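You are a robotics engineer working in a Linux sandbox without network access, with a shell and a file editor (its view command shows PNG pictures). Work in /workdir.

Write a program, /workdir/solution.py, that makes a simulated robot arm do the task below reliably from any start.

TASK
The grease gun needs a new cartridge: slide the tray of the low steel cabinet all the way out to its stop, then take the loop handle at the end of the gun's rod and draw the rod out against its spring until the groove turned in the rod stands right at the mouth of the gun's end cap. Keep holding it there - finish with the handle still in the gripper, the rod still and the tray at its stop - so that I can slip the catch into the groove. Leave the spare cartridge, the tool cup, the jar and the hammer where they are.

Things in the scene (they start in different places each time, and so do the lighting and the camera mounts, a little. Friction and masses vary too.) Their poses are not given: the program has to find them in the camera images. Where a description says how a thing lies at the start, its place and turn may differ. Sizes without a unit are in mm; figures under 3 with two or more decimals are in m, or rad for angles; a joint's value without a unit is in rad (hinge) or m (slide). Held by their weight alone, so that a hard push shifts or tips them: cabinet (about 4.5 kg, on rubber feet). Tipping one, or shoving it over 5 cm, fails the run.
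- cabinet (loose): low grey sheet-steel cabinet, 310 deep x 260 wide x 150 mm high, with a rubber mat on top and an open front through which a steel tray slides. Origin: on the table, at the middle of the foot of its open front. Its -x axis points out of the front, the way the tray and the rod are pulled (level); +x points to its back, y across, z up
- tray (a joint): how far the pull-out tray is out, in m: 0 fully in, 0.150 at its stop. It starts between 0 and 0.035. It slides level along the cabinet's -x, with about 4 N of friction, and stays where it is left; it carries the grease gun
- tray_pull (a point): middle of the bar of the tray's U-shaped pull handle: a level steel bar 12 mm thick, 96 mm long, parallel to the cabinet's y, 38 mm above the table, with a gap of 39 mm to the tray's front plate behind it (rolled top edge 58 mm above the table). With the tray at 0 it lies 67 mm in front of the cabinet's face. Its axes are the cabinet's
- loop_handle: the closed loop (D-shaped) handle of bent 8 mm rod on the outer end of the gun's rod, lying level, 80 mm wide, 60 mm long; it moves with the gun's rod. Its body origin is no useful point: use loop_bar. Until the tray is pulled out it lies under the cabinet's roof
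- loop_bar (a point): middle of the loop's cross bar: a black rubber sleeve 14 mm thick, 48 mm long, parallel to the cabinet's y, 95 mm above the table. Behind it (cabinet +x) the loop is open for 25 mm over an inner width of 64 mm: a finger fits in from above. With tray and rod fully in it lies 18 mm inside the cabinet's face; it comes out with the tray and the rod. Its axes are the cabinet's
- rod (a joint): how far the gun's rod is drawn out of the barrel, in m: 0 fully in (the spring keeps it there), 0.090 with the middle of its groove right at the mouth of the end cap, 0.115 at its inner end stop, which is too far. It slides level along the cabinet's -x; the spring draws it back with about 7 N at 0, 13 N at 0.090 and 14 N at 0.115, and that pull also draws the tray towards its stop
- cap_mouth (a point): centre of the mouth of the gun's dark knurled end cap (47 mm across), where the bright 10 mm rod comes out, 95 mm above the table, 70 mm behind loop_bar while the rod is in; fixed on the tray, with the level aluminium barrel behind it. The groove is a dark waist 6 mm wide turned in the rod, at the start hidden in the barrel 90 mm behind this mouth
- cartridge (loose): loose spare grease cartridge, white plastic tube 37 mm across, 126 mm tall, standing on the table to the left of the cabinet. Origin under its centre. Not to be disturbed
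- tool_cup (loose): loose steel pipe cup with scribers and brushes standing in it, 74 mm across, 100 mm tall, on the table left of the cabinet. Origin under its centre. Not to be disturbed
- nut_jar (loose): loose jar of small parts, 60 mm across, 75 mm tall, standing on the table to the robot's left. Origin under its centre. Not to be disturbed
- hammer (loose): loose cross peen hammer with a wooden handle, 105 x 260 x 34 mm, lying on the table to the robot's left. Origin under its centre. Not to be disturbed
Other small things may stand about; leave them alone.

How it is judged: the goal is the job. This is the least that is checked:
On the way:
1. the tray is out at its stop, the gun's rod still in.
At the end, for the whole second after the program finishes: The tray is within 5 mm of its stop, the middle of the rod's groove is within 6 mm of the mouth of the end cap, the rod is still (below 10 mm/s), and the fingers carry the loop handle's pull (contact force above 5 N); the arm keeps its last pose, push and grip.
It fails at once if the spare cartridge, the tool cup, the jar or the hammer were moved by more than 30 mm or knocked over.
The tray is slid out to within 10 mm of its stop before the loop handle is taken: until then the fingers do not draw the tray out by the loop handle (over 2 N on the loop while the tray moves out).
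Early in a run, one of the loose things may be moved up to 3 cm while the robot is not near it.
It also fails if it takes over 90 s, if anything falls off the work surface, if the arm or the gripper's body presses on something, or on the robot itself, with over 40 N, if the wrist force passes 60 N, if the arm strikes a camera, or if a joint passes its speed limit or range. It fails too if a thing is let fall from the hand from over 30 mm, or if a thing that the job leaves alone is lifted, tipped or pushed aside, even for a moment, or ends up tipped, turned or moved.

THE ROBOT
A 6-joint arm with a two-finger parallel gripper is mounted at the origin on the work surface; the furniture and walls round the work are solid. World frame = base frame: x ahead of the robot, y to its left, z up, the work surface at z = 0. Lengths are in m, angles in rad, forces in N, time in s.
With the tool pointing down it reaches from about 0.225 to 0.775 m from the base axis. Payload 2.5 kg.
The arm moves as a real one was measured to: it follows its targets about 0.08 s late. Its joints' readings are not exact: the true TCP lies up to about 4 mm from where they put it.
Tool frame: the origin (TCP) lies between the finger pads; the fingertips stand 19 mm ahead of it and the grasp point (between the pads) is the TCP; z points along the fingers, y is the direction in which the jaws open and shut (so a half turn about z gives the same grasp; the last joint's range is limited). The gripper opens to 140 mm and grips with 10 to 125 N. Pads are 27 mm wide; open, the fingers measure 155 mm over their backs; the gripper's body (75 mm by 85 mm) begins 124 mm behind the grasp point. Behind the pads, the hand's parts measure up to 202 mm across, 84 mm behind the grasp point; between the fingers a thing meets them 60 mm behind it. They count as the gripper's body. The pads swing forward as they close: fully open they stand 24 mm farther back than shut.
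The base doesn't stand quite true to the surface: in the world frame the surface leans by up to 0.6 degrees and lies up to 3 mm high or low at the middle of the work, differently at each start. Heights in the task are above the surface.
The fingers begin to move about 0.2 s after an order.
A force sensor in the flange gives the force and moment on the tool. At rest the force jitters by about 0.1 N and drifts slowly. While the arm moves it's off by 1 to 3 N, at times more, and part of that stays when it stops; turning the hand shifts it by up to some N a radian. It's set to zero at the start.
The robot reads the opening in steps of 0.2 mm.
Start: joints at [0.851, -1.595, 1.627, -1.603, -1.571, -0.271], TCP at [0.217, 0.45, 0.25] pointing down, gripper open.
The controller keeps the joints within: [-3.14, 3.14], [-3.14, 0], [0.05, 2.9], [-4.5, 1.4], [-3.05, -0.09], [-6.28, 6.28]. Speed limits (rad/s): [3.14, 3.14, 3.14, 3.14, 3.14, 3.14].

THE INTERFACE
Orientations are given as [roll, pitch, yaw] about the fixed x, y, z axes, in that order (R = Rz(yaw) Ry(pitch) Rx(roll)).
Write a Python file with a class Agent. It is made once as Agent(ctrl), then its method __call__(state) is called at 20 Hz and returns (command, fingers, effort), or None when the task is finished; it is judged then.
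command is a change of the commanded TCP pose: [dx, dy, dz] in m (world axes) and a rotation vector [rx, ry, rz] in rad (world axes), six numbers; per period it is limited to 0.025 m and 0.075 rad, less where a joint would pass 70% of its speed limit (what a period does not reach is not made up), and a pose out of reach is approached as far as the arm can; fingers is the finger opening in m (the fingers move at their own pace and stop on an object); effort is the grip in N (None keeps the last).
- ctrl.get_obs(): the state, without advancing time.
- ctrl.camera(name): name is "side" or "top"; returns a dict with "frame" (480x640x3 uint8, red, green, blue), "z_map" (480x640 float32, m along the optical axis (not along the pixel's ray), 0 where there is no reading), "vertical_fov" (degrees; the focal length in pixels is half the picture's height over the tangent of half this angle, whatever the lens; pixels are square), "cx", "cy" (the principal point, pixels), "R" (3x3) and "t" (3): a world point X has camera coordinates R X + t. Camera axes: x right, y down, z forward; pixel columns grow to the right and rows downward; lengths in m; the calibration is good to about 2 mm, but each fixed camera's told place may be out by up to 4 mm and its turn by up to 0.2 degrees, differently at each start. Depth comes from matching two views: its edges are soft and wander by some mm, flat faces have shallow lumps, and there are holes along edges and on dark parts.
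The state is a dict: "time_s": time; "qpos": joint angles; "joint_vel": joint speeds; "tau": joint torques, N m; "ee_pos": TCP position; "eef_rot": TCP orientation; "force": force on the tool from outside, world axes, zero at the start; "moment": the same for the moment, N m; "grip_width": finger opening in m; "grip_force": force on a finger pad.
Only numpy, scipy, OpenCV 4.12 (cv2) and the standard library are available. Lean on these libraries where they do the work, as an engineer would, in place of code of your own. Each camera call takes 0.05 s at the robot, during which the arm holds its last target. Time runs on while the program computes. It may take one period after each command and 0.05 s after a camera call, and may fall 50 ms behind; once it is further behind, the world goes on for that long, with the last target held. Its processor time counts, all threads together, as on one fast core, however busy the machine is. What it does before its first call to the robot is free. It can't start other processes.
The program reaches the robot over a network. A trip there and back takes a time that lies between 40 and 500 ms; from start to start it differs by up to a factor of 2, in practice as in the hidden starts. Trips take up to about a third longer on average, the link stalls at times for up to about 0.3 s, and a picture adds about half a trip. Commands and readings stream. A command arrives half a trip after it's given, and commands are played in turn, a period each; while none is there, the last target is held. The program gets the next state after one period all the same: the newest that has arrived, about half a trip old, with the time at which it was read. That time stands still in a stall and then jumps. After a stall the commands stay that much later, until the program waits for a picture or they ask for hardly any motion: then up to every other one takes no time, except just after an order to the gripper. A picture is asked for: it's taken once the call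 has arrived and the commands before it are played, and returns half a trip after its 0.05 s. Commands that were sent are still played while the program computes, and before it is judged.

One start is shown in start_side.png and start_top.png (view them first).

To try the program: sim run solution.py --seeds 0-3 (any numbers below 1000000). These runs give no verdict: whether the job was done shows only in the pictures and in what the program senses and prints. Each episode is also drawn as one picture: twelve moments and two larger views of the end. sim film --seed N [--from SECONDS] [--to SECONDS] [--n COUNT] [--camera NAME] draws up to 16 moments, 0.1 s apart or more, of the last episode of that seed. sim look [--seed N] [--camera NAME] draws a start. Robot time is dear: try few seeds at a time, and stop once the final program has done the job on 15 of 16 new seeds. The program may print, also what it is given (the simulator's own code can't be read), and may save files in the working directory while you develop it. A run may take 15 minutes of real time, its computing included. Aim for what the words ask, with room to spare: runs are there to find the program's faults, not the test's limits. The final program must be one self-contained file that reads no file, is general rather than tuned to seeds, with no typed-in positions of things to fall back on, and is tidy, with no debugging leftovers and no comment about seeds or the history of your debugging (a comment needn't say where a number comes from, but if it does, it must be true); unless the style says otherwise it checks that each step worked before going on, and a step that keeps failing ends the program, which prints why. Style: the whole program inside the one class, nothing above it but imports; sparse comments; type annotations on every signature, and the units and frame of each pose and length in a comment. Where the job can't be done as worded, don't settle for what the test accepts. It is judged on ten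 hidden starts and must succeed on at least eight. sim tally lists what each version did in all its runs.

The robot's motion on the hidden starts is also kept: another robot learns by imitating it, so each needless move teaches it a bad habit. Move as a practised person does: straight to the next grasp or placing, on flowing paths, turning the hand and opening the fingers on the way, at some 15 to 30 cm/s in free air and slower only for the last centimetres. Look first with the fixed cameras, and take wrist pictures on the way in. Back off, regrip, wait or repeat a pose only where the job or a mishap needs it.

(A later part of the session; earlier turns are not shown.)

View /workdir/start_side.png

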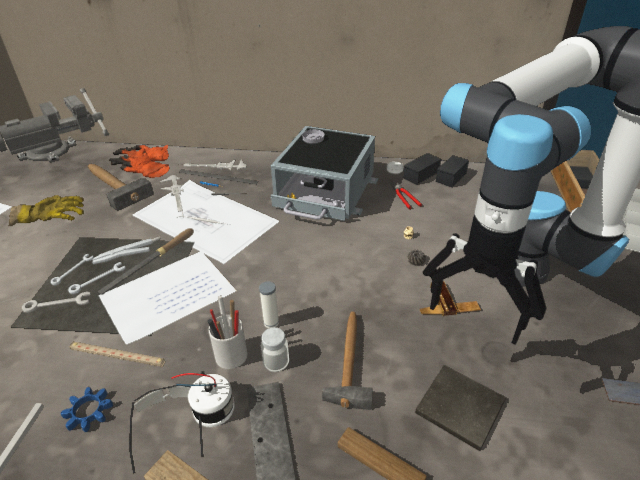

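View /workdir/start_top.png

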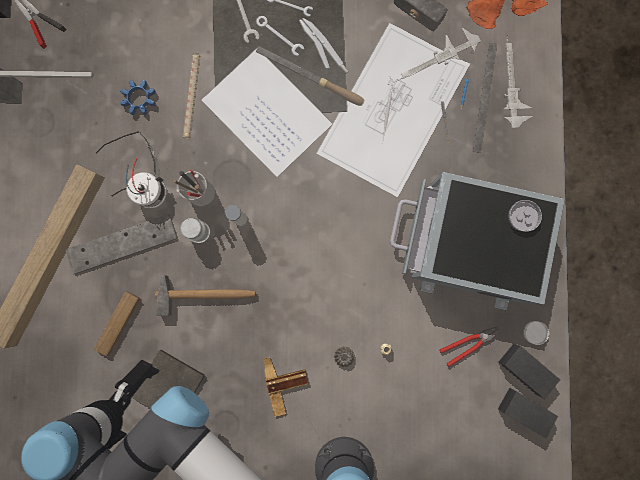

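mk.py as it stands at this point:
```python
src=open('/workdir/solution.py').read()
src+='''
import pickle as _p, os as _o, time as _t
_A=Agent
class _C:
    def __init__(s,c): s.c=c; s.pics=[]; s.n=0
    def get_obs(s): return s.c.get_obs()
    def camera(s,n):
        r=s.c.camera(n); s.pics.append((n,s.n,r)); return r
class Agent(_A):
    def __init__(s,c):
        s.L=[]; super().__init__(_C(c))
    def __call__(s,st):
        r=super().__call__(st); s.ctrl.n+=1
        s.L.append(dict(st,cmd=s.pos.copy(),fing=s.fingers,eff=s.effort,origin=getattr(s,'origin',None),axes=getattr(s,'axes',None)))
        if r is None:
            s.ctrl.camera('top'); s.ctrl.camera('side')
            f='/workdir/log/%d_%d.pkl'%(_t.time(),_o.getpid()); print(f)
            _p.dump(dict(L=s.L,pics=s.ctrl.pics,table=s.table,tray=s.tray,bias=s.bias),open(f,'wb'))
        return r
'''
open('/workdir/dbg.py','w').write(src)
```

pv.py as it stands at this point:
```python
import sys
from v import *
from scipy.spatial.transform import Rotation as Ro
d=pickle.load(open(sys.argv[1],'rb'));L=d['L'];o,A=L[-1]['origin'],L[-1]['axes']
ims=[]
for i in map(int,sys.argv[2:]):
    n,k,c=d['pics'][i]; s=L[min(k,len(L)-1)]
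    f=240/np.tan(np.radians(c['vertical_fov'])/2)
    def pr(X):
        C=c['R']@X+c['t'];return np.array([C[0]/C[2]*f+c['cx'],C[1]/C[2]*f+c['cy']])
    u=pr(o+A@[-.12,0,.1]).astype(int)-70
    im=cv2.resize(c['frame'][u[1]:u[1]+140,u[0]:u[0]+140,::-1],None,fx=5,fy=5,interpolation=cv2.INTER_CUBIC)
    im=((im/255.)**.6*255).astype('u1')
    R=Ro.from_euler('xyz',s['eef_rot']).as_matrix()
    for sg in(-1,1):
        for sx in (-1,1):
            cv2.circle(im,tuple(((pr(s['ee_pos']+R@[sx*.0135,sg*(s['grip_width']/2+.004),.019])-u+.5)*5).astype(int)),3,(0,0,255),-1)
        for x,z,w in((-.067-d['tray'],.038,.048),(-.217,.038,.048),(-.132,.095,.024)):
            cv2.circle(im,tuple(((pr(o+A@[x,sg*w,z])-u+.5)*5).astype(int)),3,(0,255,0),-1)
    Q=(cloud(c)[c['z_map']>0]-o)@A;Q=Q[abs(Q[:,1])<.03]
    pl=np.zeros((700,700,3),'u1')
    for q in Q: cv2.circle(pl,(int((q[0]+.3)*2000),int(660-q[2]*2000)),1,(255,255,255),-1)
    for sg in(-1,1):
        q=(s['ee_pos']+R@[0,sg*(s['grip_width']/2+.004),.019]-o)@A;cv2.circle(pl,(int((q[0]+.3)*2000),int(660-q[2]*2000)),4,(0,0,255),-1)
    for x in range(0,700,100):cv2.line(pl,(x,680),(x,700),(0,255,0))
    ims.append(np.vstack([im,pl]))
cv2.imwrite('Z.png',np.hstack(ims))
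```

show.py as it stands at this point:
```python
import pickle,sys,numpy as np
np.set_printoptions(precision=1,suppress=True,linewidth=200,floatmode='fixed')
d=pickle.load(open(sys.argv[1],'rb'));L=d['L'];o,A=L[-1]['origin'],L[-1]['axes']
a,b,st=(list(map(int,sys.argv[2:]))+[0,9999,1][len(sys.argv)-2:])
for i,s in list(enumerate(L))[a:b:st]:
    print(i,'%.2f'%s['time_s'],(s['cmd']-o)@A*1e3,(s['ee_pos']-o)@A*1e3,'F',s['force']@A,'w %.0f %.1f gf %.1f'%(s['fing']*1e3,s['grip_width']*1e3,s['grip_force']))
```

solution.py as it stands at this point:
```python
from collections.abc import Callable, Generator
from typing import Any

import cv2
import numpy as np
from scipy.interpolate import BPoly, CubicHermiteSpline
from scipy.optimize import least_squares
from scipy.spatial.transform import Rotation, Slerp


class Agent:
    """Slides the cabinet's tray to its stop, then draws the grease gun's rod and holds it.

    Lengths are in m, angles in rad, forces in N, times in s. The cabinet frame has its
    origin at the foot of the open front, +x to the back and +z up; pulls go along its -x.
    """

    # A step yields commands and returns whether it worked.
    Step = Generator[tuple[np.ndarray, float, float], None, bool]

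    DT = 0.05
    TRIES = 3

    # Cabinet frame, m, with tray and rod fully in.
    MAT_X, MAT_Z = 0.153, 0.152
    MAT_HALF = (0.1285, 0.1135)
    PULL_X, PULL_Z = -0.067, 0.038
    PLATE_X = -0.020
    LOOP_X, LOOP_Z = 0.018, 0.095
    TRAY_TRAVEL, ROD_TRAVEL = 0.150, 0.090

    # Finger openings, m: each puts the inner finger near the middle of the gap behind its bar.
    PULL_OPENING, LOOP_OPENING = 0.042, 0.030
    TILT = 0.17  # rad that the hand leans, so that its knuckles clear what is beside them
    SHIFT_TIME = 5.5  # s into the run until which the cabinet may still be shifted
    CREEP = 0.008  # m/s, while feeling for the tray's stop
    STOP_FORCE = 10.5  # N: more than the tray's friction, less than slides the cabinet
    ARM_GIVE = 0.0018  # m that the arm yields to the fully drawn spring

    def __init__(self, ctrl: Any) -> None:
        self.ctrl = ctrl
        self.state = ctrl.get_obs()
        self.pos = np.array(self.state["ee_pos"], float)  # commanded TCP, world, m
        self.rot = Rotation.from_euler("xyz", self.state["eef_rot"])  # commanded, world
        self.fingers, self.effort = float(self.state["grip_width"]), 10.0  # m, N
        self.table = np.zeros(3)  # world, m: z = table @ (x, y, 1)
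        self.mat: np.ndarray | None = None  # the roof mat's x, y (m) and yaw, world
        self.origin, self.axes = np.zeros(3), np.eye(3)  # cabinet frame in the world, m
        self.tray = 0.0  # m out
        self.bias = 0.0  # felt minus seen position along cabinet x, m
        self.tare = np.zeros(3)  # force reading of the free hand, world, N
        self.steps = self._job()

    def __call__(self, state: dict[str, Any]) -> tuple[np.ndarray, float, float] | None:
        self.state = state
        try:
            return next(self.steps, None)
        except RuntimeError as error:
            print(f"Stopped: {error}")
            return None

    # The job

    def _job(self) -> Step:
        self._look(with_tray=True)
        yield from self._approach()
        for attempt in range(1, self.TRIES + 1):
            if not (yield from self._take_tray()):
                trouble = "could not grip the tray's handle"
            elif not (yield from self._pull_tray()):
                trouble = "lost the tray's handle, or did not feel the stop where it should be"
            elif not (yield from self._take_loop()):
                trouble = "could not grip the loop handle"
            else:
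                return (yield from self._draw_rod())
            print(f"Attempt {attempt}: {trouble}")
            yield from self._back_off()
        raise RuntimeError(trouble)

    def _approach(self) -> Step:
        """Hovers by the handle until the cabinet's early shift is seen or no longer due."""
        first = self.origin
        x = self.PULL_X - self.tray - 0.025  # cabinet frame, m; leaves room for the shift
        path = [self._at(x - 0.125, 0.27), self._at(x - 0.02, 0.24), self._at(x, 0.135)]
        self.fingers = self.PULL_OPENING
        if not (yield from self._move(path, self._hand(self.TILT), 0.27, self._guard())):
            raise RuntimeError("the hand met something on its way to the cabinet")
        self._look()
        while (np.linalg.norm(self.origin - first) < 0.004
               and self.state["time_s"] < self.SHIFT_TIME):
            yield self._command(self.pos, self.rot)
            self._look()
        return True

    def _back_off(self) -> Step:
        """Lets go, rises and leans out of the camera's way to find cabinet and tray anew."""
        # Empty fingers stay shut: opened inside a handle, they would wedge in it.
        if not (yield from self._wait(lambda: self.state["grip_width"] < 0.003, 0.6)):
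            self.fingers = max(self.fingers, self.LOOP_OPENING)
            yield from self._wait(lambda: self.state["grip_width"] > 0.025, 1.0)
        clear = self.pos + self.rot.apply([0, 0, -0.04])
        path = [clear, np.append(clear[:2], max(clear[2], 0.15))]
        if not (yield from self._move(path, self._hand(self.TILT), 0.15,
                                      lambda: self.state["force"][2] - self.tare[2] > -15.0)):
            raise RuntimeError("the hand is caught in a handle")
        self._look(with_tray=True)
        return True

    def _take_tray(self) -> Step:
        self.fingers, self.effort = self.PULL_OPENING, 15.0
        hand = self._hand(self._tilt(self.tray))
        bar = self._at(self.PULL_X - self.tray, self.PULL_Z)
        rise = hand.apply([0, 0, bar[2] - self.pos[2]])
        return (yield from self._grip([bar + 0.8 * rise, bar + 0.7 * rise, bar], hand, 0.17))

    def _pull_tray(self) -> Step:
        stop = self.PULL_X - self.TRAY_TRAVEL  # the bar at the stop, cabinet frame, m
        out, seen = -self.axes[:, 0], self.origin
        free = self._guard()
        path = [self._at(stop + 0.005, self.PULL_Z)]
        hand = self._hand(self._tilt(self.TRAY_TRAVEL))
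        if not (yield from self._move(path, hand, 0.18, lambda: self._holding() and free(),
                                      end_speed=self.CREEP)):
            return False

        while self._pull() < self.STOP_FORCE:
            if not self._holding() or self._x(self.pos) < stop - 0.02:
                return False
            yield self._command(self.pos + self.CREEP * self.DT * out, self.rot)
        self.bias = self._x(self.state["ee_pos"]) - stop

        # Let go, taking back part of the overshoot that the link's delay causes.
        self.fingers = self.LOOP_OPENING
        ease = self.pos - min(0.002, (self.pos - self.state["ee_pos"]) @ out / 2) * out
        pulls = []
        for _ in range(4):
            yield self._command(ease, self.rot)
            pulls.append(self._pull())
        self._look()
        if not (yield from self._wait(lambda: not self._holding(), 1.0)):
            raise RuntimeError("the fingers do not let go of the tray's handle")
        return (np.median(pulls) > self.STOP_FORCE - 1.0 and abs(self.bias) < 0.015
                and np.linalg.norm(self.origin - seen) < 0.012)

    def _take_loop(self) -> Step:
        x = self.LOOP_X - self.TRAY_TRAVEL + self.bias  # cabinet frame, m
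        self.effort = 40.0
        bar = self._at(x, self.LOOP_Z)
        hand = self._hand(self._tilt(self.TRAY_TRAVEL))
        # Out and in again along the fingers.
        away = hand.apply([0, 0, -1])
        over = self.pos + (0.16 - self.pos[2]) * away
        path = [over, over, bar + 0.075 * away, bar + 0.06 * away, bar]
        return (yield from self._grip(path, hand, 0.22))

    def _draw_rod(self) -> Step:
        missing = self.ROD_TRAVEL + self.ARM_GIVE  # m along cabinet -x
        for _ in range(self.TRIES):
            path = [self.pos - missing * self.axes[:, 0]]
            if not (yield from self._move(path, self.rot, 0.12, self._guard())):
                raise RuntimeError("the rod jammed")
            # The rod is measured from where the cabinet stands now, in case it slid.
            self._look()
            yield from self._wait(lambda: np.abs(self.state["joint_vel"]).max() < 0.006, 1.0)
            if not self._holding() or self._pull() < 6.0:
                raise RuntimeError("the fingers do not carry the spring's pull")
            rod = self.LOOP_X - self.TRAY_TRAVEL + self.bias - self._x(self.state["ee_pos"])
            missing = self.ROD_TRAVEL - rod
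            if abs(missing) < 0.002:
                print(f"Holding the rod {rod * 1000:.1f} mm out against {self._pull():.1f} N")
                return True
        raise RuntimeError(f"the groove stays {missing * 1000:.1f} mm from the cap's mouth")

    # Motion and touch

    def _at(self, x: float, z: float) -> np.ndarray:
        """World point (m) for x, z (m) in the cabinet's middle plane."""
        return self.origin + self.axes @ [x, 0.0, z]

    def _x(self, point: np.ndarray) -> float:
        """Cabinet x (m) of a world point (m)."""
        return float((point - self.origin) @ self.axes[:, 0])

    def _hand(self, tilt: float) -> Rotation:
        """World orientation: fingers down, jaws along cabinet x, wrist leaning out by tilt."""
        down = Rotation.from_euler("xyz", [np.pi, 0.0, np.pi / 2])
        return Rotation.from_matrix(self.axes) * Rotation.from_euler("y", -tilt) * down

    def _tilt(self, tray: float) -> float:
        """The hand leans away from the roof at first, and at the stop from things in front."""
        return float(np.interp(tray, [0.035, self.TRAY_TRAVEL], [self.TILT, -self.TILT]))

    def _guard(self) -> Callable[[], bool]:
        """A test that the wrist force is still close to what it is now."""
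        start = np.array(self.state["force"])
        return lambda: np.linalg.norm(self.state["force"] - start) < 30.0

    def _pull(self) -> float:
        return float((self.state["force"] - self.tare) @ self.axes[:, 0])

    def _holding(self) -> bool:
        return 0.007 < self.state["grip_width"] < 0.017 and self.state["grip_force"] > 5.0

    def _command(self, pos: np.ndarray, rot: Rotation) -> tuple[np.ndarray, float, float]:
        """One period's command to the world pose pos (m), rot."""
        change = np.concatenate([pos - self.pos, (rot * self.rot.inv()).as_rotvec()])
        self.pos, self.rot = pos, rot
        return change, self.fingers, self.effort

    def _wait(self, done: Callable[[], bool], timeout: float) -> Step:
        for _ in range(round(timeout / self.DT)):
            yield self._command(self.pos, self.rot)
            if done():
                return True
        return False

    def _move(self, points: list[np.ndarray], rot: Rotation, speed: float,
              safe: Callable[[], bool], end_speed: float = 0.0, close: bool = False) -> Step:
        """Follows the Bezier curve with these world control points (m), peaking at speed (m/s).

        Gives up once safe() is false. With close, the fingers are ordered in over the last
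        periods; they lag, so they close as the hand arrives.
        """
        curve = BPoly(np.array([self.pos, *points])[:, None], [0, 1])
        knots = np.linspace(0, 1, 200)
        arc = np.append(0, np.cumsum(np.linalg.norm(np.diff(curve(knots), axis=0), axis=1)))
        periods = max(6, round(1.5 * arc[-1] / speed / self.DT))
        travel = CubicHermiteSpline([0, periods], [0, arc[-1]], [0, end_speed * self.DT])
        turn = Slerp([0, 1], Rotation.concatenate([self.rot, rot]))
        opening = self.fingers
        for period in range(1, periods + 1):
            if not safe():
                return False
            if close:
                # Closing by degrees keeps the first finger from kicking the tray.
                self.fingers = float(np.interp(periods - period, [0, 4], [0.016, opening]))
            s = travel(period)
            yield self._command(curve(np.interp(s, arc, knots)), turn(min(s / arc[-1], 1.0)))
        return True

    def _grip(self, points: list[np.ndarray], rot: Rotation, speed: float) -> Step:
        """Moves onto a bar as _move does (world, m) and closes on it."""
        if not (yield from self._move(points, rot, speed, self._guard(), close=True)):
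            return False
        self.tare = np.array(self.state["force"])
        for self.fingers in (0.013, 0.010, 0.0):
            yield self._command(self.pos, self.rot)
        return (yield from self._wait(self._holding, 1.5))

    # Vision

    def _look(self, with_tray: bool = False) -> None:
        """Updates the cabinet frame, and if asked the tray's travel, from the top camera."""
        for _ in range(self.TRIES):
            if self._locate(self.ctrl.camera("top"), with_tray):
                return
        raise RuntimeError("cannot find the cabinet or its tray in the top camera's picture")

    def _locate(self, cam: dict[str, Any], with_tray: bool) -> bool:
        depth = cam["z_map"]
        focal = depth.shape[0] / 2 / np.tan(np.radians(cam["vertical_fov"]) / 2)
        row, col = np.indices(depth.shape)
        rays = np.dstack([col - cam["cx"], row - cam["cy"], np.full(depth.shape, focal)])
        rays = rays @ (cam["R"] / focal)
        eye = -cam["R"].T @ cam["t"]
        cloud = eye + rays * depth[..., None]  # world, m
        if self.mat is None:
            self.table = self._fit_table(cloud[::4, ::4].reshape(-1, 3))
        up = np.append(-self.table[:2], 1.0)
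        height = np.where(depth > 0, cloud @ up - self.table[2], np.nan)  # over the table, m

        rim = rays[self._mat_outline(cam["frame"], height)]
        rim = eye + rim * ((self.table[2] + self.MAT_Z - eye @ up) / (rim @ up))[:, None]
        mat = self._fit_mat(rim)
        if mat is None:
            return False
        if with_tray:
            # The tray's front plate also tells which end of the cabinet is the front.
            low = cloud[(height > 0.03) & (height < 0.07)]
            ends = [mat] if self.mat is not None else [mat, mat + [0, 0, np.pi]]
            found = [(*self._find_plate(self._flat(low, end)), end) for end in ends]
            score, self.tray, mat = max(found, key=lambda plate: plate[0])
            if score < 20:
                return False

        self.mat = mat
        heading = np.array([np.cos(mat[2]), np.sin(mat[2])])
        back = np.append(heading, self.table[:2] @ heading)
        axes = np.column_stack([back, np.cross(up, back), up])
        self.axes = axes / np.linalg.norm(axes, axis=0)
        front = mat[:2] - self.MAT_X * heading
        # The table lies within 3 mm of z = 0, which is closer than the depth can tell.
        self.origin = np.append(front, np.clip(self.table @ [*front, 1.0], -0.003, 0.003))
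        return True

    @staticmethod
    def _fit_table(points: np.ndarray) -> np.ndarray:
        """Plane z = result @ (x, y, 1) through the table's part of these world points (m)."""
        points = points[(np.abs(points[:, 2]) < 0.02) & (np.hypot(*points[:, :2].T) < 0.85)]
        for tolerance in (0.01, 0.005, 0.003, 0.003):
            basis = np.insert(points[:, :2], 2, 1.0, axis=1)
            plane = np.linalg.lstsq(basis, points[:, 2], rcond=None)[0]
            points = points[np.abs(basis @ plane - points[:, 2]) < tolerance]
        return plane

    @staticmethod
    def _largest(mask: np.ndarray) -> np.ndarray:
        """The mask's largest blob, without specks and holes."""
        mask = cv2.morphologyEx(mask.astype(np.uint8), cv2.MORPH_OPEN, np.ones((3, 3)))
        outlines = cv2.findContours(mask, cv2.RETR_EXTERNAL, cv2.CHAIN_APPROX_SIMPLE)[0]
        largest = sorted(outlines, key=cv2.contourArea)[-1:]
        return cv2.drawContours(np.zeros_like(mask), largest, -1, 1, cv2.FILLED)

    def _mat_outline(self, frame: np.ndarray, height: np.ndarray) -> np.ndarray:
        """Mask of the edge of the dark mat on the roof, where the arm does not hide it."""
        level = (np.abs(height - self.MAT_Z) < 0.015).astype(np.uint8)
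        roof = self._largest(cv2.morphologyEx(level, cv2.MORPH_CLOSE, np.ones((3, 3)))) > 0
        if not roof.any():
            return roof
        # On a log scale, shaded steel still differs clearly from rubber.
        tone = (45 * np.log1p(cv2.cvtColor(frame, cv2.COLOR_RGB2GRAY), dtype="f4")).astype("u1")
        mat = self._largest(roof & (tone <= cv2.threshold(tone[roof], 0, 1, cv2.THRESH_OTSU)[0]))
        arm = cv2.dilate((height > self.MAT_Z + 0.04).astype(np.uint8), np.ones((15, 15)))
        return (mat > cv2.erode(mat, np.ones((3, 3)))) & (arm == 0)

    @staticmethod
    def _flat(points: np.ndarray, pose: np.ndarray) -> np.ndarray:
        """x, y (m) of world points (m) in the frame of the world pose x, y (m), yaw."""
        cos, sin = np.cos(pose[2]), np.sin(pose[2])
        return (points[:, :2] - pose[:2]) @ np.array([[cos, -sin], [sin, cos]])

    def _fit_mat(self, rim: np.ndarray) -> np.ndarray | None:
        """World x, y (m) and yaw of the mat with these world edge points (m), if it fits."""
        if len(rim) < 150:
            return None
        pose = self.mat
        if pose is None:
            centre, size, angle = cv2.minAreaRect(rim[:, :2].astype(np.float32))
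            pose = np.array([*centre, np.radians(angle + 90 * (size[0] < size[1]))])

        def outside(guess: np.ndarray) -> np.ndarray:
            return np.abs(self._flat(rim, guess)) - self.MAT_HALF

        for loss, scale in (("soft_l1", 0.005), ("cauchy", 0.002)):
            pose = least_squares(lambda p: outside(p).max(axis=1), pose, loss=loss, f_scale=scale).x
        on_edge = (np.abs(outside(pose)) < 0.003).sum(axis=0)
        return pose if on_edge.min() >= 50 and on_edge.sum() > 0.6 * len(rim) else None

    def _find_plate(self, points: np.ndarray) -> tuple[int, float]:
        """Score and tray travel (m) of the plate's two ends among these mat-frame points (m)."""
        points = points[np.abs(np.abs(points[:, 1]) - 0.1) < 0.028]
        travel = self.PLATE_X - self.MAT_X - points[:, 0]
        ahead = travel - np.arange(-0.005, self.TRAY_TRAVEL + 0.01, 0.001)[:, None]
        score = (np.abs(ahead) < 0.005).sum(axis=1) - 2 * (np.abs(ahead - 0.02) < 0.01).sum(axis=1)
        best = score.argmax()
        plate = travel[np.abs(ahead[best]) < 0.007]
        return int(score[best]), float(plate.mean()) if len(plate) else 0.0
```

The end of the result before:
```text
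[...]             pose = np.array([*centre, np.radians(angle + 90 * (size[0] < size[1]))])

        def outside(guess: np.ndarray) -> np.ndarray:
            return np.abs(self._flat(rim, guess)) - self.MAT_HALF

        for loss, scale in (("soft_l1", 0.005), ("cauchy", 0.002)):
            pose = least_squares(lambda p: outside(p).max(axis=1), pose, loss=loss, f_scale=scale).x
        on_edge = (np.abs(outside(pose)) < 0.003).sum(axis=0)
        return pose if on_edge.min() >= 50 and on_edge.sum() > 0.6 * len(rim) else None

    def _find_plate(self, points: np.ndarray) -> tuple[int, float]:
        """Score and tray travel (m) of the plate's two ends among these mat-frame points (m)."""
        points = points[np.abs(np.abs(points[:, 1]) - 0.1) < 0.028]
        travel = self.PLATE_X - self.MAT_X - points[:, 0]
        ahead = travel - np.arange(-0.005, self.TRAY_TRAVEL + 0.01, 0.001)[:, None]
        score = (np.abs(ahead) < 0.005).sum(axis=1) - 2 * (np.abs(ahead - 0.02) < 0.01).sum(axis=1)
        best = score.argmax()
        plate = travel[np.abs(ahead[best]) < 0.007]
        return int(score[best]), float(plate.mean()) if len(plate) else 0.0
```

```bash
cd /workdir; python3 - <<'E'
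s=open('solution.py').read()
def rep(a,b):
    global s
    assert s.count(a)==1,a
    s=s.replace(a,b)
rep("""        travel = CubicHermiteSpline([0, periods], [0, arc[-1]], [0, end_speed * self.DT])
""","""        end_rate = min(end_speed * self.DT / max(arc[-1], 1e-6), 1 / periods)
        progress = CubicHermiteSpline([0, periods], [0, 1], [0, end_rate])
""")
rep("""            s = travel(period)
            yield self._command(curve(np.interp(s, arc, knots)), turn(min(s / arc[-1], 1.0)))
""","""            share = min(float(progress(period)), 1.0)
            yield self._command(curve(np.interp(share * arc[-1], arc, knots)), turn(share))
""")
rep("""        # The table lies within 3 mm of z = 0, which is closer than the depth can tell.""","""        # The table lies within about 3 mm of z = 0, which is closer than the depth can tell.""")
open('solution.py','w').write(s)
E
cat >> sm.py <<'E'
    g=L[on[-1]+2];print('   hand travel since loop grip %.1f'%((g['ee_pos']-L[-1]['ee_pos'])@A[:,0]*1e3),'cabinet moved since %.1f'%((O[-1][2]-O[-3][2])@A[:,0]*1e3))
E
python3 sm.py old/17992156*pkl old/1799215578*| grep travel; mv log/* old; python3 mk.py; sed 's/SHIFT_TIME = 5.5/SHIFT_TIME = 0.0/; s/self.TILT), 0.27, self._guard/self.TILT), 0.42, self._guard/; s/self._at(x, 0.135)/self._at(x+.015, 0.095)/' dbg.py > dbg2.py;  sim run dbg2.py --seeds 7; python3 sm.py log/*; python3 pv.py old/1799215578* -3 -1
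```

View /workdir/Z.png

```text
   hand travel since loop grip 90.0 cabinet moved since 0.0
   hand travel since loop grip 90.2 cabinet moved since 0.0
   hand travel since loop grip 90.5 cabinet moved since 0.1
   hand travel since loop grip 90.2 cabinet moved since -0.0
   hand travel since loop grip 90.2 cabinet moved since 0.0
seed 7: ran (20.52 s)
  peaks (forces smoothed over 0.04 s; joint_speed as a share of its limit): {'wrist_N': 18.71, 'joint_speed': 0.23}
  printed:
    Attempt 1: lost the tray's handle, or did not feel the stop where it should be
    Holding the rod 90.0 mm out against 11.4 N
    /workdir/log/1799215714_2646.pkl
seed 7 drawn, picture: /workdir/pics/film_56_7.png
1 run
log/1799215714_2646.pkl yaw -67 tray 145.1 T 17.9 [613.1 -14.2   1.5] bias -1.4 obst -369.0
   looks [(0, True, [3.2, 15.6]), (44, True, [3.2, 15.6]), (94, True, [4.5, -0.1]), (130, True, [4.5, -0.1]), (208, True, [0.0, 0.0])] t2 3.38
   close 42:0.0 42:-0.2 42:0.6 42:1.3 41:0.4 35:0.4 29:-0.2 23:-0.0 14:-0.0 11:-10.4 11:-2.1 11:-2.1 11:-1.8 11:-1.8 | Fyz [-1.5  3.3]
   close 42:0.0 42:0.8 42:-0.7 36:-0.5 30:-0.3 29:-0.6 23:-0.2 17:-0.5 13:-0.1 11:0.4 11:0.3 11:0.2 11:0.4 11:0.1 | Fyz [0.3 1.4]
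   close 30:0.0 30:0.9 30:1.0 30:1.5 28:1.2 26:0.7 22:0.6 19:0.2 15:0.4 13:1.9 12:1.7 12:1.5 12:1.7 12:1.6 | Fyz [-0.1  3.8]
   pull med [ 5.4 -1.4  1.8] absmax [15.9  1.9  3.6] dur 1.4
   hand travel since loop grip 90.1 cabinet moved since -0.0
```

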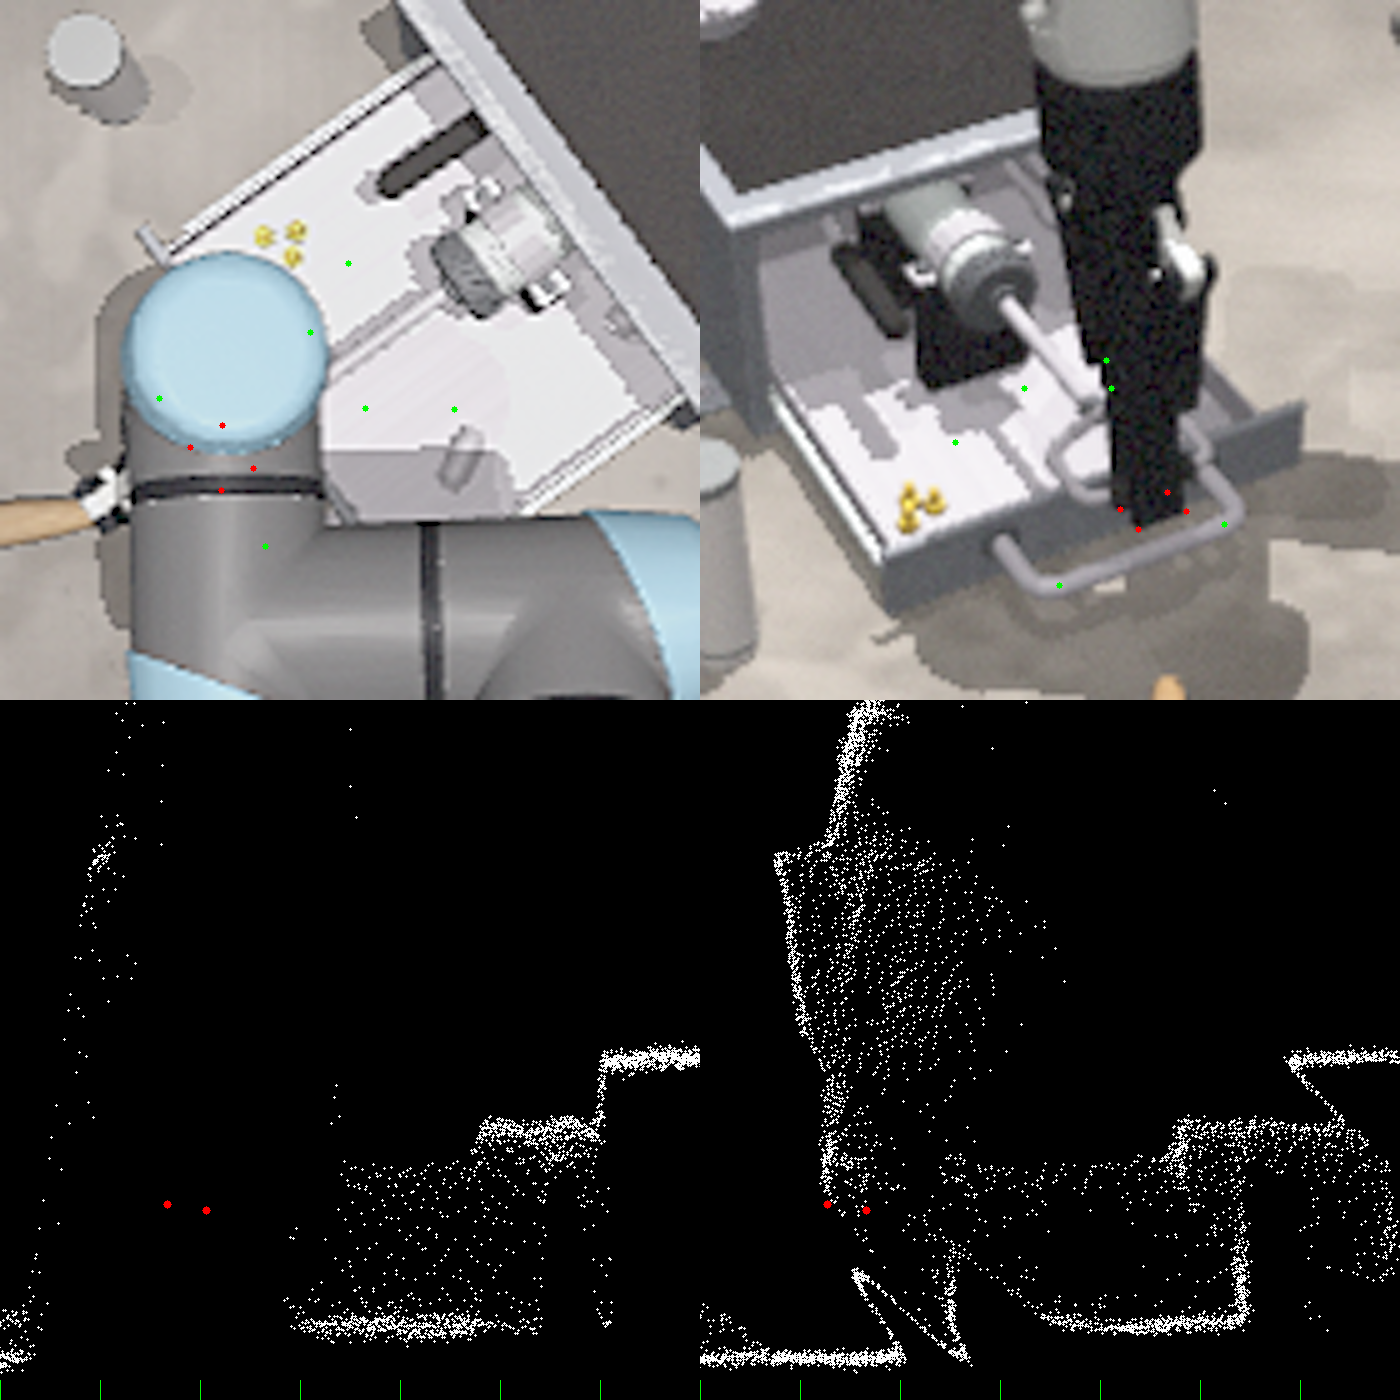

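```bash
cd /workdir; sim run solution.py --seeds 100-107 | grep -v drawn; sim run solution.py --seeds 108-115 | grep -v drawn; sim tally
```

```text
seed 100: ran (14.84 s)
  peaks (forces smoothed over 0.04 s; joint_speed as a share of its limit): {'wrist_N': 17.9, 'joint_speed': 0.17}
  printed:
    Holding the rod 89.7 mm out against 13.2 N
seed 101: ran (15.06 s)
  peaks (forces smoothed over 0.04 s; joint_speed as a share of its limit): {'wrist_N': 15.63, 'joint_speed': 0.19}
  printed:
    Holding the rod 90.3 mm out against 12.1 N
seed 102: ran (16.82 s)
  peaks (forces smoothed over 0.04 s; joint_speed as a share of its limit): {'wrist_N': 15.33, 'joint_speed': 0.2}
  printed:
    Stopped: the groove stays 7.3 mm from the cap's mouth
seed 103: ran (14.39 s)
  peaks (forces smoothed over 0.04 s; joint_speed as a share of its limit): {'wrist_N': 20.89, 'joint_speed': 0.15}
  printed:
    Holding the rod 89.9 mm out against 12.7 N
seed 104: ran (14.74 s)
  peaks (forces smoothed over 0.04 s; joint_speed as a share of its limit): {'wrist_N': 15.92, 'joint_speed': 0.17}
  printed:
    Holding the rod 90.0 mm out against 11.9 N
seed 105: ran (13.76 s)
  peaks (forces smoothed over 0.04 s; joint_speed as a share of its limit): {'wrist_N': 17.71, 'joint_speed': 0.17}
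  printed:
    Holding the rod 90.0 mm out against 12.6 N
seed 106: ran (17.67 s)
  peaks (forces smoothed over 0.04 s; joint_speed as a share of its limit): {'wrist_N': 15.7, 'joint_speed': 0.21}
  printed:
    Stopped: the groove stays 5.5 mm from the cap's mouth
seed 107: ran (15.45 s)
  peaks (forces smoothed over 0.04 s; joint_speed as a share of its limit): {'wrist_N': 16.63, 'joint_speed': 0.17}
  printed:
    Holding the rod 89.9 mm out against 12.2 N
8 run
seed 108: ran (14.74 s)
  peaks (forces smoothed over 0.04 s; joint_speed as a share of its limit): {'wrist_N': 22.41, 'joint_speed': 0.16}
  printed:
    Holding the rod 89.8 mm out against 12.9 N
seed 109: ran (16.37 s)
  peaks (forces smoothed over 0.04 s; joint_speed as a share of its limit): {'wrist_N': 20.61, 'joint_speed': 0.18}
  printed:
    Holding the rod 90.1 mm out against 14.7 N
seed 110: ran (15.02 s)
  peaks (forces smoothed over 0.04 s; joint_speed as a share of its limit): {'wrist_N': 19.73, 'joint_speed': 0.18}
  printed:
    Holding the rod 90.0 mm out against 10.6 N
seed 111: ran (15.57 s)
  peaks (forces smoothed over 0.04 s; joint_speed as a share of its limit): {'wrist_N': 17.87, 'joint_speed': 0.17}
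  printed:
    Holding the rod 90.0 mm out against 11.4 N
seed 112: ran (13.37 s)
  peaks (forces smoothed over 0.04 s; joint_speed as a share of its limit): {'wrist_N': 22.05, 'joint_speed': 0.16}
  printed:
    Holding the rod 89.9 mm out against 12.2 N
seed 113: ran (16.0 s)
  peaks (forces smoothed over 0.04 s; joint_speed as a share of its limit): {'wrist_N': 19.7, 'joint_speed': 0.17}
  printed:
    Holding the rod 90.1 mm out against 11.1 N
seed 114: ran (14.27 s)
  peaks (forces smoothed over 0.04 s; joint_speed as a share of its limit): {'wrist_N': 15.29, 'joint_speed': 0.2}
  printed:
    Holding the rod 88.2 mm out against 11.8 N
seed 115: ran (14.55 s)
  peaks (forces smoothed over 0.04 s; joint_speed as a share of its limit): {'wrist_N': 16.22, 'joint_speed': 0.17}
  printed:
    Holding the rod 89.8 mm out against 12.8 N
8 run
versions 1-5: 13 runs
version 6, dbg2.py: 1 runs, on seeds 0; peak wrist force 10 N, highest fall 0 mm, largest shift of a thing to be left alone 0 mm
version 7, dbg2.py: 1 runs, on seeds 0; peak wrist force 44 N, highest fall 0 mm, largest shift of a thing to be left alone 0 mm
version 8, dbg.py: 6 runs, on seeds 4-9; peak wrist force 66 N, highest fall 0 mm, largest shift of a thing to be left alone 0 mm
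version 9, dbg2.py: 3 runs, on seeds 5-7; peak wrist force 24 N, highest fall 0 mm, largest shift of a thing to be left alone 0 mm
version 10, dbg.py: 1 runs, on seeds 5; peak wrist force 23 N, highest fall 0 mm, largest shift of a thing to be left alone 0 mm
version 11, dbg3.py: 17 runs, on seeds 5,10-25; peak wrist force 0 N, highest fall 0 mm, largest shift of a thing to be left alone 0 mm
version 12, dbg3.py: 5 runs, on seeds 0,5,10-12; peak wrist force 4 N, highest fall 0 mm, largest shift of a thing to be left alone 0 mm
version 13, dbg2.py: 1 runs, on seeds 5; peak wrist force 2 N, highest fall 0 mm, largest shift of a thing to be left alone 0 mm
version 14, dbg.py: 5 runs, on seeds 5,10-13; peak wrist force 21 N, highest fall 0 mm, largest shift of a thing to be left alone 0 mm
version 15, dbg2.py: 2 runs, on seeds 5,7; peak wrist force 19 N, highest fall 0 mm, largest shift of a thing to be left alone 0 mm
version 16, dbg2.py: 1 runs, on seeds 7; peak wrist force 19 N, highest fall 0 mm, largest shift of a thing to be left alone 0 mm
version 17, solution.py as it stands: 16 runs, on seeds 100-115; peak wrist force 22 N, highest fall 0 mm, largest shift of a thing to be left alone 0 mm
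```

```bash
cd /workdir; mv log/* old; sim run dbg.py --seeds 102 | grep -v drawn; python3 sm.py log/*; python3 show.py log/* 128 999 3
```

```text
seed 102: ran (17.57 s)
  peaks (forces smoothed over 0.04 s; joint_speed as a share of its limit): {'wrist_N': 15.33, 'joint_speed': 0.2}
  printed:
    Stopped: the groove stays 7.3 mm from the cap's mouth
    /workdir/log/1799215867_2972.pkl
1 run
log/1799215867_2972.pkl yaw -56 tray 5.7 T 15.2 [ 536.9 -119.0   -0.2] bias -2.7 obst -599.0
   looks [(0, True, [41.6, 20.3]), (72, True, [31.6, -0.3]), (163, True, [27.8, -0.3]), (228, True, [13.0, -0.1]), (235, True, [7.0, -0.1])] t2 4.42
   close 42:0.0 42:0.0 42:0.1 40:0.7 33:0.6 29:0.8 28:0.6 22:0.8 13:0.3 11:-1.6 11:-1.5 11:-1.6 11:-1.6 11:-1.6 | Fyz [-1.0 -0.4]
   close 30:0.0 30:-0.1 30:-0.0 30:-0.5 29:-0.5 26:-0.1 22:-0.3 20:-0.3 16:-0.1 13:1.7 12:1.0 12:1.0 12:1.0 12:1.0 | Fyz [-0.3  3.5]
   pull med [ 5.1 -0.4  1.4] absmax [15.7  2.4  7.9] dur 3.1
   hand travel since loop grip 110.8 cabinet moved since -7.0
128 7.22 [-182.0    0.1   38.0] [-138.5    0.1   38.4] F [ 5.8 -0.4  2.6] w 0 11.0 gf 15.3
131 7.35 [-183.2    0.1   38.0] [-158.4    0.2   38.4] F [ 3.3 -0.3  2.2] w 0 11.0 gf 15.4
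134 7.52 [-184.4    0.1   38.0] [-175.3    0.2   38.3] F [ 2.9 -0.2  2.7] w 0 11.0 gf 15.4
137 7.62 [-185.6    0.1   38.0] [-179.4    0.2   38.3] F [3.6 0.0 2.6] w 0 11.0 gf 15.4
140 7.82 [-186.8    0.1   38.0] [-181.2    0.2   38.3] F [ 4.3 -0.0  2.9] w 0 11.0 gf 15.4
143 7.92 [-188.0    0.1   38.0] [-182.1    0.2   38.3] F [4.1 0.1 2.6] w 0 11.0 gf 15.4
146 8.12 [-189.2    0.1   38.0] [-183.6    0.2   38.3] F [4.4 0.6 2.4] w 0 11.0 gf 15.3
149 8.27 [-190.4    0.1   38.0] [-184.8    0.2   38.3] F [4.1 0.3 2.5] w 0 11.0 gf 15.3
152 8.34 [-191.6    0.1   38.0] [-185.4    0.2   38.3] F [4.0 0.6 2.5] w 0 11.0 gf 15.3
155 8.57 [-192.8    0.1   38.0] [-187.2    0.2   38.3] F [4.4 0.2 2.1] w 0 11.0 gf 15.3
158 8.69 [-194.0    0.1   38.0] [-187.9    0.2   38.4] F [8.0 0.2 1.5] w 0 11.0 gf 15.3
161 8.87 [-192.0    0.1   38.0] [-188.3    0.3   38.5] F [14.9  0.1 -1.1] w 30 11.0 gf 15.4
164 9.67 [-191.9    0.1   38.7] [-192.0    0.1   38.0] F [ 0.2  0.3 -0.1] w 30 29.9 gf 0.0
167 9.81 [-190.2    0.1   48.6] [-192.0    0.1   38.0] F [0.3 0.2 0.3] w 30 29.9 gf 0.0
170 9.96 [-186.7    0.1   68.0] [-192.0    0.1   38.0] F [-0.0  0.2  0.1] w 30 29.9 gf 0.0
173 10.10 [-181.3    0.1   94.3] [-191.6    0.0   40.5] F [-0.8  1.0 -1.1] w 30 29.9 gf 0.0
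176 10.23 [-171.5    0.1  123.9] [-190.0   -0.0   50.2] F [-0.8  0.2 -0.9] w 30 29.9 gf 0.0
179 10.39 [-150.6    0.0  148.9] [-186.3    0.0   70.2] F [ 0.3  0.6 -0.1] w 30 29.9 gf 0.0
182 10.54 [-119.7   -0.0  154.3] [-180.9    0.1   95.4] F [-0.7  0.5  0.4] w 30 29.9 gf 0.0
185 10.71 [-103.1   -0.1  133.5] [-168.9    0.2  128.0] F [ 0.3 -0.2  0.6] w 30 29.9 gf 0.0
188 10.86 [-104.2   -0.1  111.2] [-145.8    0.3  150.6] F [-0.9  0.8  1.9] w 30 29.9 gf 0.0
191 11.00 [-106.4   -0.1   97.8] [-117.3    0.3  152.6] F [0.3 1.1 2.5] w 23 29.9 gf 0.0
194 11.17 [-106.9   -0.1   95.0] [-103.1   -0.1  128.5] F [0.8 1.1 1.1] w 13 29.9 gf 0.0
197 11.28 [-106.9   -0.1   95.0] [-104.3   -0.1  111.8] F [-0.4  0.6 -0.5] w 0 29.9 gf 0.0
200 11.47 [-106.9   -0.1   95.0] [-106.8   -0.2   96.4] F [-0.7  0.7 -0.1] w 0 29.0 gf 0.0
203 11.62 [-106.9   -0.1   95.0] [-106.9   -0.1   95.0] F [-0.5  0.7 -0.1] w 0 19.6 gf 0.0
206 11.73 [-108.8   -0.1   95.0] [-106.6   -0.1   95.0] F [0.8 0.2 3.0] w 0 12.0 gf 30.7
209 11.73 [-118.0   -0.0   95.0] [-106.6   -0.1   95.0] F [0.8 0.2 3.0] w 0 12.0 gf 30.7
212 12.03 [-132.4   -0.0   95.0] [-106.6   -0.1   95.1] F [0.9 0.1 1.1] w 0 11.5 gf 38.9
215 12.22 [-149.8   -0.0   95.0] [-106.7   -0.1   95.1] F [2.6 0.1 0.6] w 0 11.5 gf 38.9
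218 12.37 [-167.5    0.0   95.0] [-109.4   -0.1   95.1] F [ 9.5  0.5 -3.1] w 0 11.5 gf 38.9
221 12.52 [-183.2    0.0   95.0] [-119.5   -0.1   95.1] F [10.0  0.6 -4.6] w 0 11.5 gf 38.9
224 12.68 [-194.4    0.0   95.0] [-135.5   -0.1   95.1] F [10.7  1.2 -5.5] w 0 11.5 gf 38.9
227 12.78 [-198.7    0.1   95.0] [-148.0   -0.0   95.1] F [12.3  0.6 -6.5] w 0 11.5 gf 38.9
230 13.61 [-202.4    0.1   95.0] [-197.4   -0.1   95.0] F [10.8  0.4 -6.6] w 0 11.5 gf 39.0
233 13.78 [-211.9    0.1   95.0] [-197.4   -0.1   95.0] F [10.7  0.6 -6.7] w 0 11.5 gf 39.0
236 14.38 [-213.4    0.1   95.0] [-211.7   -0.1   95.0] F [11.0  0.5 -7.1] w 0 11.5 gf 39.0
239 14.52 [-217.3    0.1   95.0] [-211.7   -0.1   95.0] F [11.3  0.5 -7.1] w 0 11.5 gf 39.0
242 14.68 [-218.9    0.1   95.0] [-211.6   -0.1   95.0] F [11.1  0.5 -7.3] w 0 11.5 gf 39.0
```

```bash
cd /workdir; cat > fz.py <<'E'
import pickle,sys,numpy as np
np.set_printoptions(precision=1,suppress=True,linewidth=200,floatmode='fixed')
for p in sys.argv[1:]:
    d=pickle.load(open(p,'rb'));L=d['L'];A=L[-1]['axes'];o=L[-1]['origin']
    if L[-1]['eff']<30: continue
    h=np.array([s['grip_force']>5 for s in L]);on=(np.flatnonzero(h[1:]&~h[:-1])+1)[-1];off=np.flatnonzero(~h[1:]&h[:-1])[-1]
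    z=L[off+4]['force'];F=np.array([(s['force']-z)@A for s in L[on+3:]]);X=np.array([(s['ee_pos']-L[on+3]['ee_pos'])@A*1e3 for s in L[on+3:]])
    idx=[0]+[np.argmax(-X[:,0]>v) for v in(5,20,40,60,80,88)]+[-1]
    print(p[-12:],'Fz',F[idx,2],'Fx',F[idx,0],'Fy end %.1f'%F[-1,1],'dz cmd %.2f'%((L[-1]['cmd']-L[on+3]['cmd'])@A[:,2]*1e3))
E
python3 fz.py old/* log/*
```

```text
471_1261.pkl Fz [2.7 0.6 0.3 0.2 0.1 0.3 0.2 0.2] Fx [-0.3  8.7 10.5 11.1 11.6 12.2 12.8 13.0] Fy end 0.3 dz cmd -0.00
682_1340.pkl Fz [1.4 0.6 0.9 0.7 0.8 0.8 0.8 0.8] Fx [ 2.4  8.8 11.2 11.5 12.2 12.2 12.2 12.2] Fy end 0.3 dz cmd -0.00
683_1335.pkl Fz [-0.3 -3.3 -6.3 -7.2 -9.2 -9.2 -9.2 -9.2] Fx [ 3.5  8.7 11.0 11.4 13.2 13.2 13.2 13.2] Fy end 2.1 dz cmd -0.00
683_1337.pkl Fz [2.1 3.0 3.5 1.0 1.4 1.4 1.4 1.4] Fx [ 3.4  8.8 10.0 10.9 12.9 12.9 12.9 12.9] Fy end -1.3 dz cmd -0.00
685_1339.pkl Fz [1.4 0.8 0.7 1.3 1.0 1.0 1.0 1.0] Fx [ 1.8  7.9 10.7 11.2 12.3 12.3 12.3 12.3] Fy end -1.6 dz cmd 0.00
027_1660.pkl Fz [0.4 0.7 1.4 1.5 0.8 0.8 0.8 0.8] Fx [ 0.2  8.7  9.6 11.3 12.1 12.1 12.1 12.1] Fy end -2.9 dz cmd -0.00
029_1664.pkl Fz [ 1.1  0.5 -0.6 -2.7 -2.4 -2.4 -2.4 -2.4] Fx [ 1.4  8.7 10.7 13.1 12.9 12.9 12.9 12.9] Fy end 2.0 dz cmd 0.00
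030_1665.pkl Fz [ 0.4  0.0 -0.7 -1.6 -0.7 -0.7 -0.7 -0.7] Fx [ 1.9  9.0 10.3 10.7 12.9 12.9 12.9 12.9] Fy end 0.8 dz cmd 0.00
042_1694.pkl Fz [ 1.8 -3.4 -4.7 -4.6 -6.4 -6.4 -6.4 -6.4] Fx [ 0.9 10.8 11.2 11.8 13.3 13.3 13.3 13.3] Fy end 1.4 dz cmd 0.00
049_1702.pkl Fz [ 1.1  0.5 -1.5 -0.5 -1.1 -0.4 -0.4 -0.4] Fx [ 1.5  9.6  9.0 11.4 12.5 13.3 13.3 13.3] Fy end -1.0 dz cmd -0.00
204_1884.pkl Fz [ 0.0  0.3 -0.7 -1.7 -0.4 -0.4 -0.4 -0.4] Fx [ 0.9  8.7 10.3 11.5 12.6 12.6 12.6 12.6] Fy end 1.7 dz cmd 0.00
578_2449.pkl Fz [ 1.5 -2.4 -3.0 -3.3 -3.8 -4.6 -4.6 -4.6] Fx [-0.4  8.3 10.5 11.5 11.9 13.2 13.2 13.2] Fy end -0.5 dz cmd 0.00
601_2475.pkl Fz [ 1.1 -1.0 -1.9 -2.9 -3.0 -3.0 -3.0 -3.0] Fx [ 1.1  9.1 11.3 12.5 12.8 12.8 12.8 12.8] Fy end -0.3 dz cmd -0.00
602_2471.pkl Fz [ 3.1 -0.8 -2.3 -3.4 -4.0 -4.0 -4.0 -4.0] Fx [-0.6  9.2 10.2 12.2 11.8 12.6 12.6 12.6] Fy end 1.4 dz cmd -0.00
603_2470.pkl Fz [ 1.2 -3.4 -5.7 -7.1 -9.4 -9.4 -9.4 -9.4] Fx [ 0.4  9.9 10.4 12.1 13.9 13.9 13.9 13.9] Fy end 1.4 dz cmd -0.00
603_2474.pkl Fz [ 1.3 -2.1 -2.6 -2.6 -2.2 -2.5 -2.5 -2.5] Fx [ 1.3  9.6 11.4 13.0 13.1 13.5 13.5 13.5] Fy end 0.4 dz cmd 0.00
645_2567.pkl Fz [ 2.6 -2.0 -2.3 -3.3 -3.2 -3.6 -3.6 -3.6] Fx [-0.0  9.5 10.8 11.8 13.1 13.0 13.0 13.0] Fy end -0.5 dz cmd 0.00
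714_2646.pkl Fz [ 1.7  0.5 -1.6 -1.8 -2.6 -2.6 -2.6 -2.6] Fx [ 0.6  9.1 10.1 12.1 12.8 12.8 12.8 12.8] Fy end 2.2 dz cmd -0.00
867_2972.pkl Fz [ 2.8 -4.1 -5.0 -6.8 -6.9 -6.9 -6.9 -8.4] Fx [ 0.5  8.8  9.7 12.0 10.3 10.3 10.3 12.3] Fy end -0.3 dz cmd 0.00
```

```bash
cd /workdir; python3 - <<'E'
s=open('solution.py').read()
def rep(a,b):
    global s
    assert s.count(a)==1,a
    s=s.replace(a,b)
rep("""            path = [self.pos - missing * self.axes[:, 0]]
            if not (yield from self._move(path, self.rot, 0.12, self._guard())):
""","""            # Bear down a little: lifting the loop would unload the feet and let them slide.
            low = self.pos - 0.0005 * self.axes[:, 2]
            path = [low, low - missing * self.axes[:, 0]]
            if not (yield from self._move(path, self.rot, 0.1, self._guard(), press=True)):
""")
rep("end_speed: float = 0.0, close: bool = False) -> Step:","end_speed: float = 0.0, close: bool = False,\n              press: bool = False) -> Step:")
rep("""        periods; they lag, so they close as the hand arrives.
""","""        periods; they lag, so they close as the hand arrives. With press, the height is
        trimmed to bear down with PRESS_FORCE.
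""")
rep("        opening = self.fingers\n","        opening, trim = self.fingers, np.zeros(3)  # m; world, m\n")
rep("""            share = min(float(progress(period)), 1.0)
            yield self._command(curve(np.interp(share * arc[-1], arc, knots)), turn(share))
""","""            if press:
                trim[2] += self.PRESS_GAIN * (self._force()[2] - self.PRESS_FORCE)
            share = min(float(progress(period)), 1.0)
            yield self._command(curve(np.interp(share * arc[-1], arc, knots)) + trim, turn(share))
""")
rep("    ARM_GIVE","    PRESS_FORCE, PRESS_GAIN = 4.0, 4e-6  # N down on the loop; m per N and period\n    ARM_GIVE")
rep("""    def _pull(self) -> float:
        return float((self.state["force"] - self.tare) @ self.axes[:, 0])
""",'''    def _force(self) -> np.ndarray:
        """Force on the hand, cabinet axes, N."""
        return (self.state["force"] - self.tare) @ self.axes
''')
s=s.replace("self._pull()","self._force()[0]")
rep("""lambda: self.state["force"][2] - self.tare[2] > -15.0""","lambda: self._force()[2] > -15.0")
rep("""        if not (yield from self._move(points, rot, speed, self._guard(), close=True)):
            return False
        self.tare = np.array(self.state["force"])
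""","""        self.tare = np.array(self.state["force"])
        if not (yield from self._move(points, rot, speed, self._guard(), close=True)):
            return False
""")
rep("""with_tray):
                return
""","""with_tray):
                self.state = self.ctrl.get_obs()
                return
""")
rep("""            yield self._command(self.pos, self.rot)
            self._look()
""","""            self._look()
""")
rep("lambda: not self._holding(), 1.0","lambda: self.state[\"grip_width\"] > 0.027, 1.0")
rep("""                print(f"Holding the rod {rod * 1000:.1f} mm out against {self._force()[0]:.1f} N")""","""                print(f"Holding the rod {rod * 1000:.1f} mm out at {self._force()[0]:.1f} N")""")
open('solution.py','w').write(s)
E
mv log/* old; python3 mk.py; for s in 102 106 114 4; do sim run dbg.py --seeds $s | grep -v drawn; done; python3 sm.py log/* | grep -v close; python3 fz.py log/*
```

```text
seed 102: ran (16.14 s)
  peaks (forces smoothed over 0.04 s; joint_speed as a share of its limit): {'wrist_N': 14.5, 'joint_speed': 0.2}
  printed:
    Holding the rod 89.9 mm out at 12.1 N
    /workdir/log/1799215957_3042.pkl
1 run
seed 106: ran (16.98 s)
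  peaks (forces smoothed over 0.04 s; joint_speed as a share of its limit): {'wrist_N': 14.23, 'joint_speed': 0.21}
  printed:
    Holding the rod 89.7 mm out at 12.4 N
    /workdir/log/1799215978_3062.pkl
1 run
seed 114: ran (15.2 s)
  peaks (forces smoothed over 0.04 s; joint_speed as a share of its limit): {'wrist_N': 14.98, 'joint_speed': 0.2}
  printed:
    Holding the rod 89.8 mm out at 12.6 N
    /workdir/log/1799216000_3082.pkl
1 run
seed 4: ran (16.36 s)
  peaks (forces smoothed over 0.04 s; joint_speed as a share of its limit): {'wrist_N': 15.57, 'joint_speed': 0.17}
  printed:
    Holding the rod 89.3 mm out at 12.6 N
    /workdir/log/1799216025_3102.pkl
1 run
log/1799215957_3042.pkl yaw -56 tray 5.7 T 13.8 [ 552.2 -142.1   -0.3] bias -2.7 obst -627.0
   looks [(0, True, [13.9, 20.6]), (72, True, [3.8, 0.0]), (163, True, [0.1, 0.0])] t2 4.42
   pull med [ 5.1 -0.4  1.4] absmax [15.7  2.4  7.9] dur 3.1
   hand travel since loop grip 90.2 cabinet moved since -0.1
log/1799215978_3062.pkl yaw -55 tray 9.8 T 14.6 [ 600.5 -242.0   -3.0] bias -3.7 obst -731.0
   looks [(0, True, [-18.5, -16.3]), (80, True, [2.8, -0.1]), (173, True, [0.2, 0.0])] t2 5.23
   pull med [ 4.0 -1.8  3.3] absmax [14.1  3.7  5.8] dur 3.1
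   hand travel since loop grip 90.1 cabinet moved since -0.2
log/1799216000_3082.pkl yaw -57 tray 27.9 T 13.0 [ 635.6 -241.4    1.5] bias 0.6 obst -723.0
   looks [(0, True, [-23.4, 15.0]), (79, True, [2.5, 0.1]), (158, True, [0.1, 0.0])] t2 4.72
   pull med [4.6 0.2 0.0] absmax [16.0  2.4  6.5] dur 2.4
   hand travel since loop grip 90.2 cabinet moved since -0.1
log/1799216025_3102.pkl yaw -85 tray 33.1 T 13.8 [706.6 -35.2  -2.7] bias 0.3 obst -278.0
   looks [(0, True, [-7.0, -17.8]), (72, True, [3.2, -0.2]), (154, True, [0.4, -0.0])] t2 4.76
   pull med [ 4.4 -2.0  3.8] absmax [16.1  5.1  8.2] dur 2.5
   hand travel since loop grip 89.9 cabinet moved since -0.4
957_3042.pkl Fz [ 2.8 -0.7  0.2  1.2 -0.5  1.0  1.0  1.0] Fx [ 0.5  8.9  9.6 11.5 12.3 12.0 12.0 12.0] Fy end -0.7 dz cmd -0.62
978_3062.pkl Fz [ 0.8 -0.1 -0.1 -0.1 -0.5  0.9  0.9  0.9] Fx [-0.4  8.6 10.0 10.3 11.5 12.2 12.2 12.2] Fy end -1.9 dz cmd -0.68
000_3082.pkl Fz [ 0.7 -0.2  0.8 -0.2 -0.0  1.2  1.2  1.2] Fx [ 2.1  9.8  9.9 10.6 11.5 12.8 12.8 12.8] Fy end -0.8 dz cmd -0.63
025_3102.pkl Fz [0.6 3.0 3.8 1.8 1.3 0.6 0.6 0.6] Fx [ 0.8  8.9  9.9 10.9 12.2 12.9 12.9 12.9] Fy end -2.5 dz cmd -0.48
```

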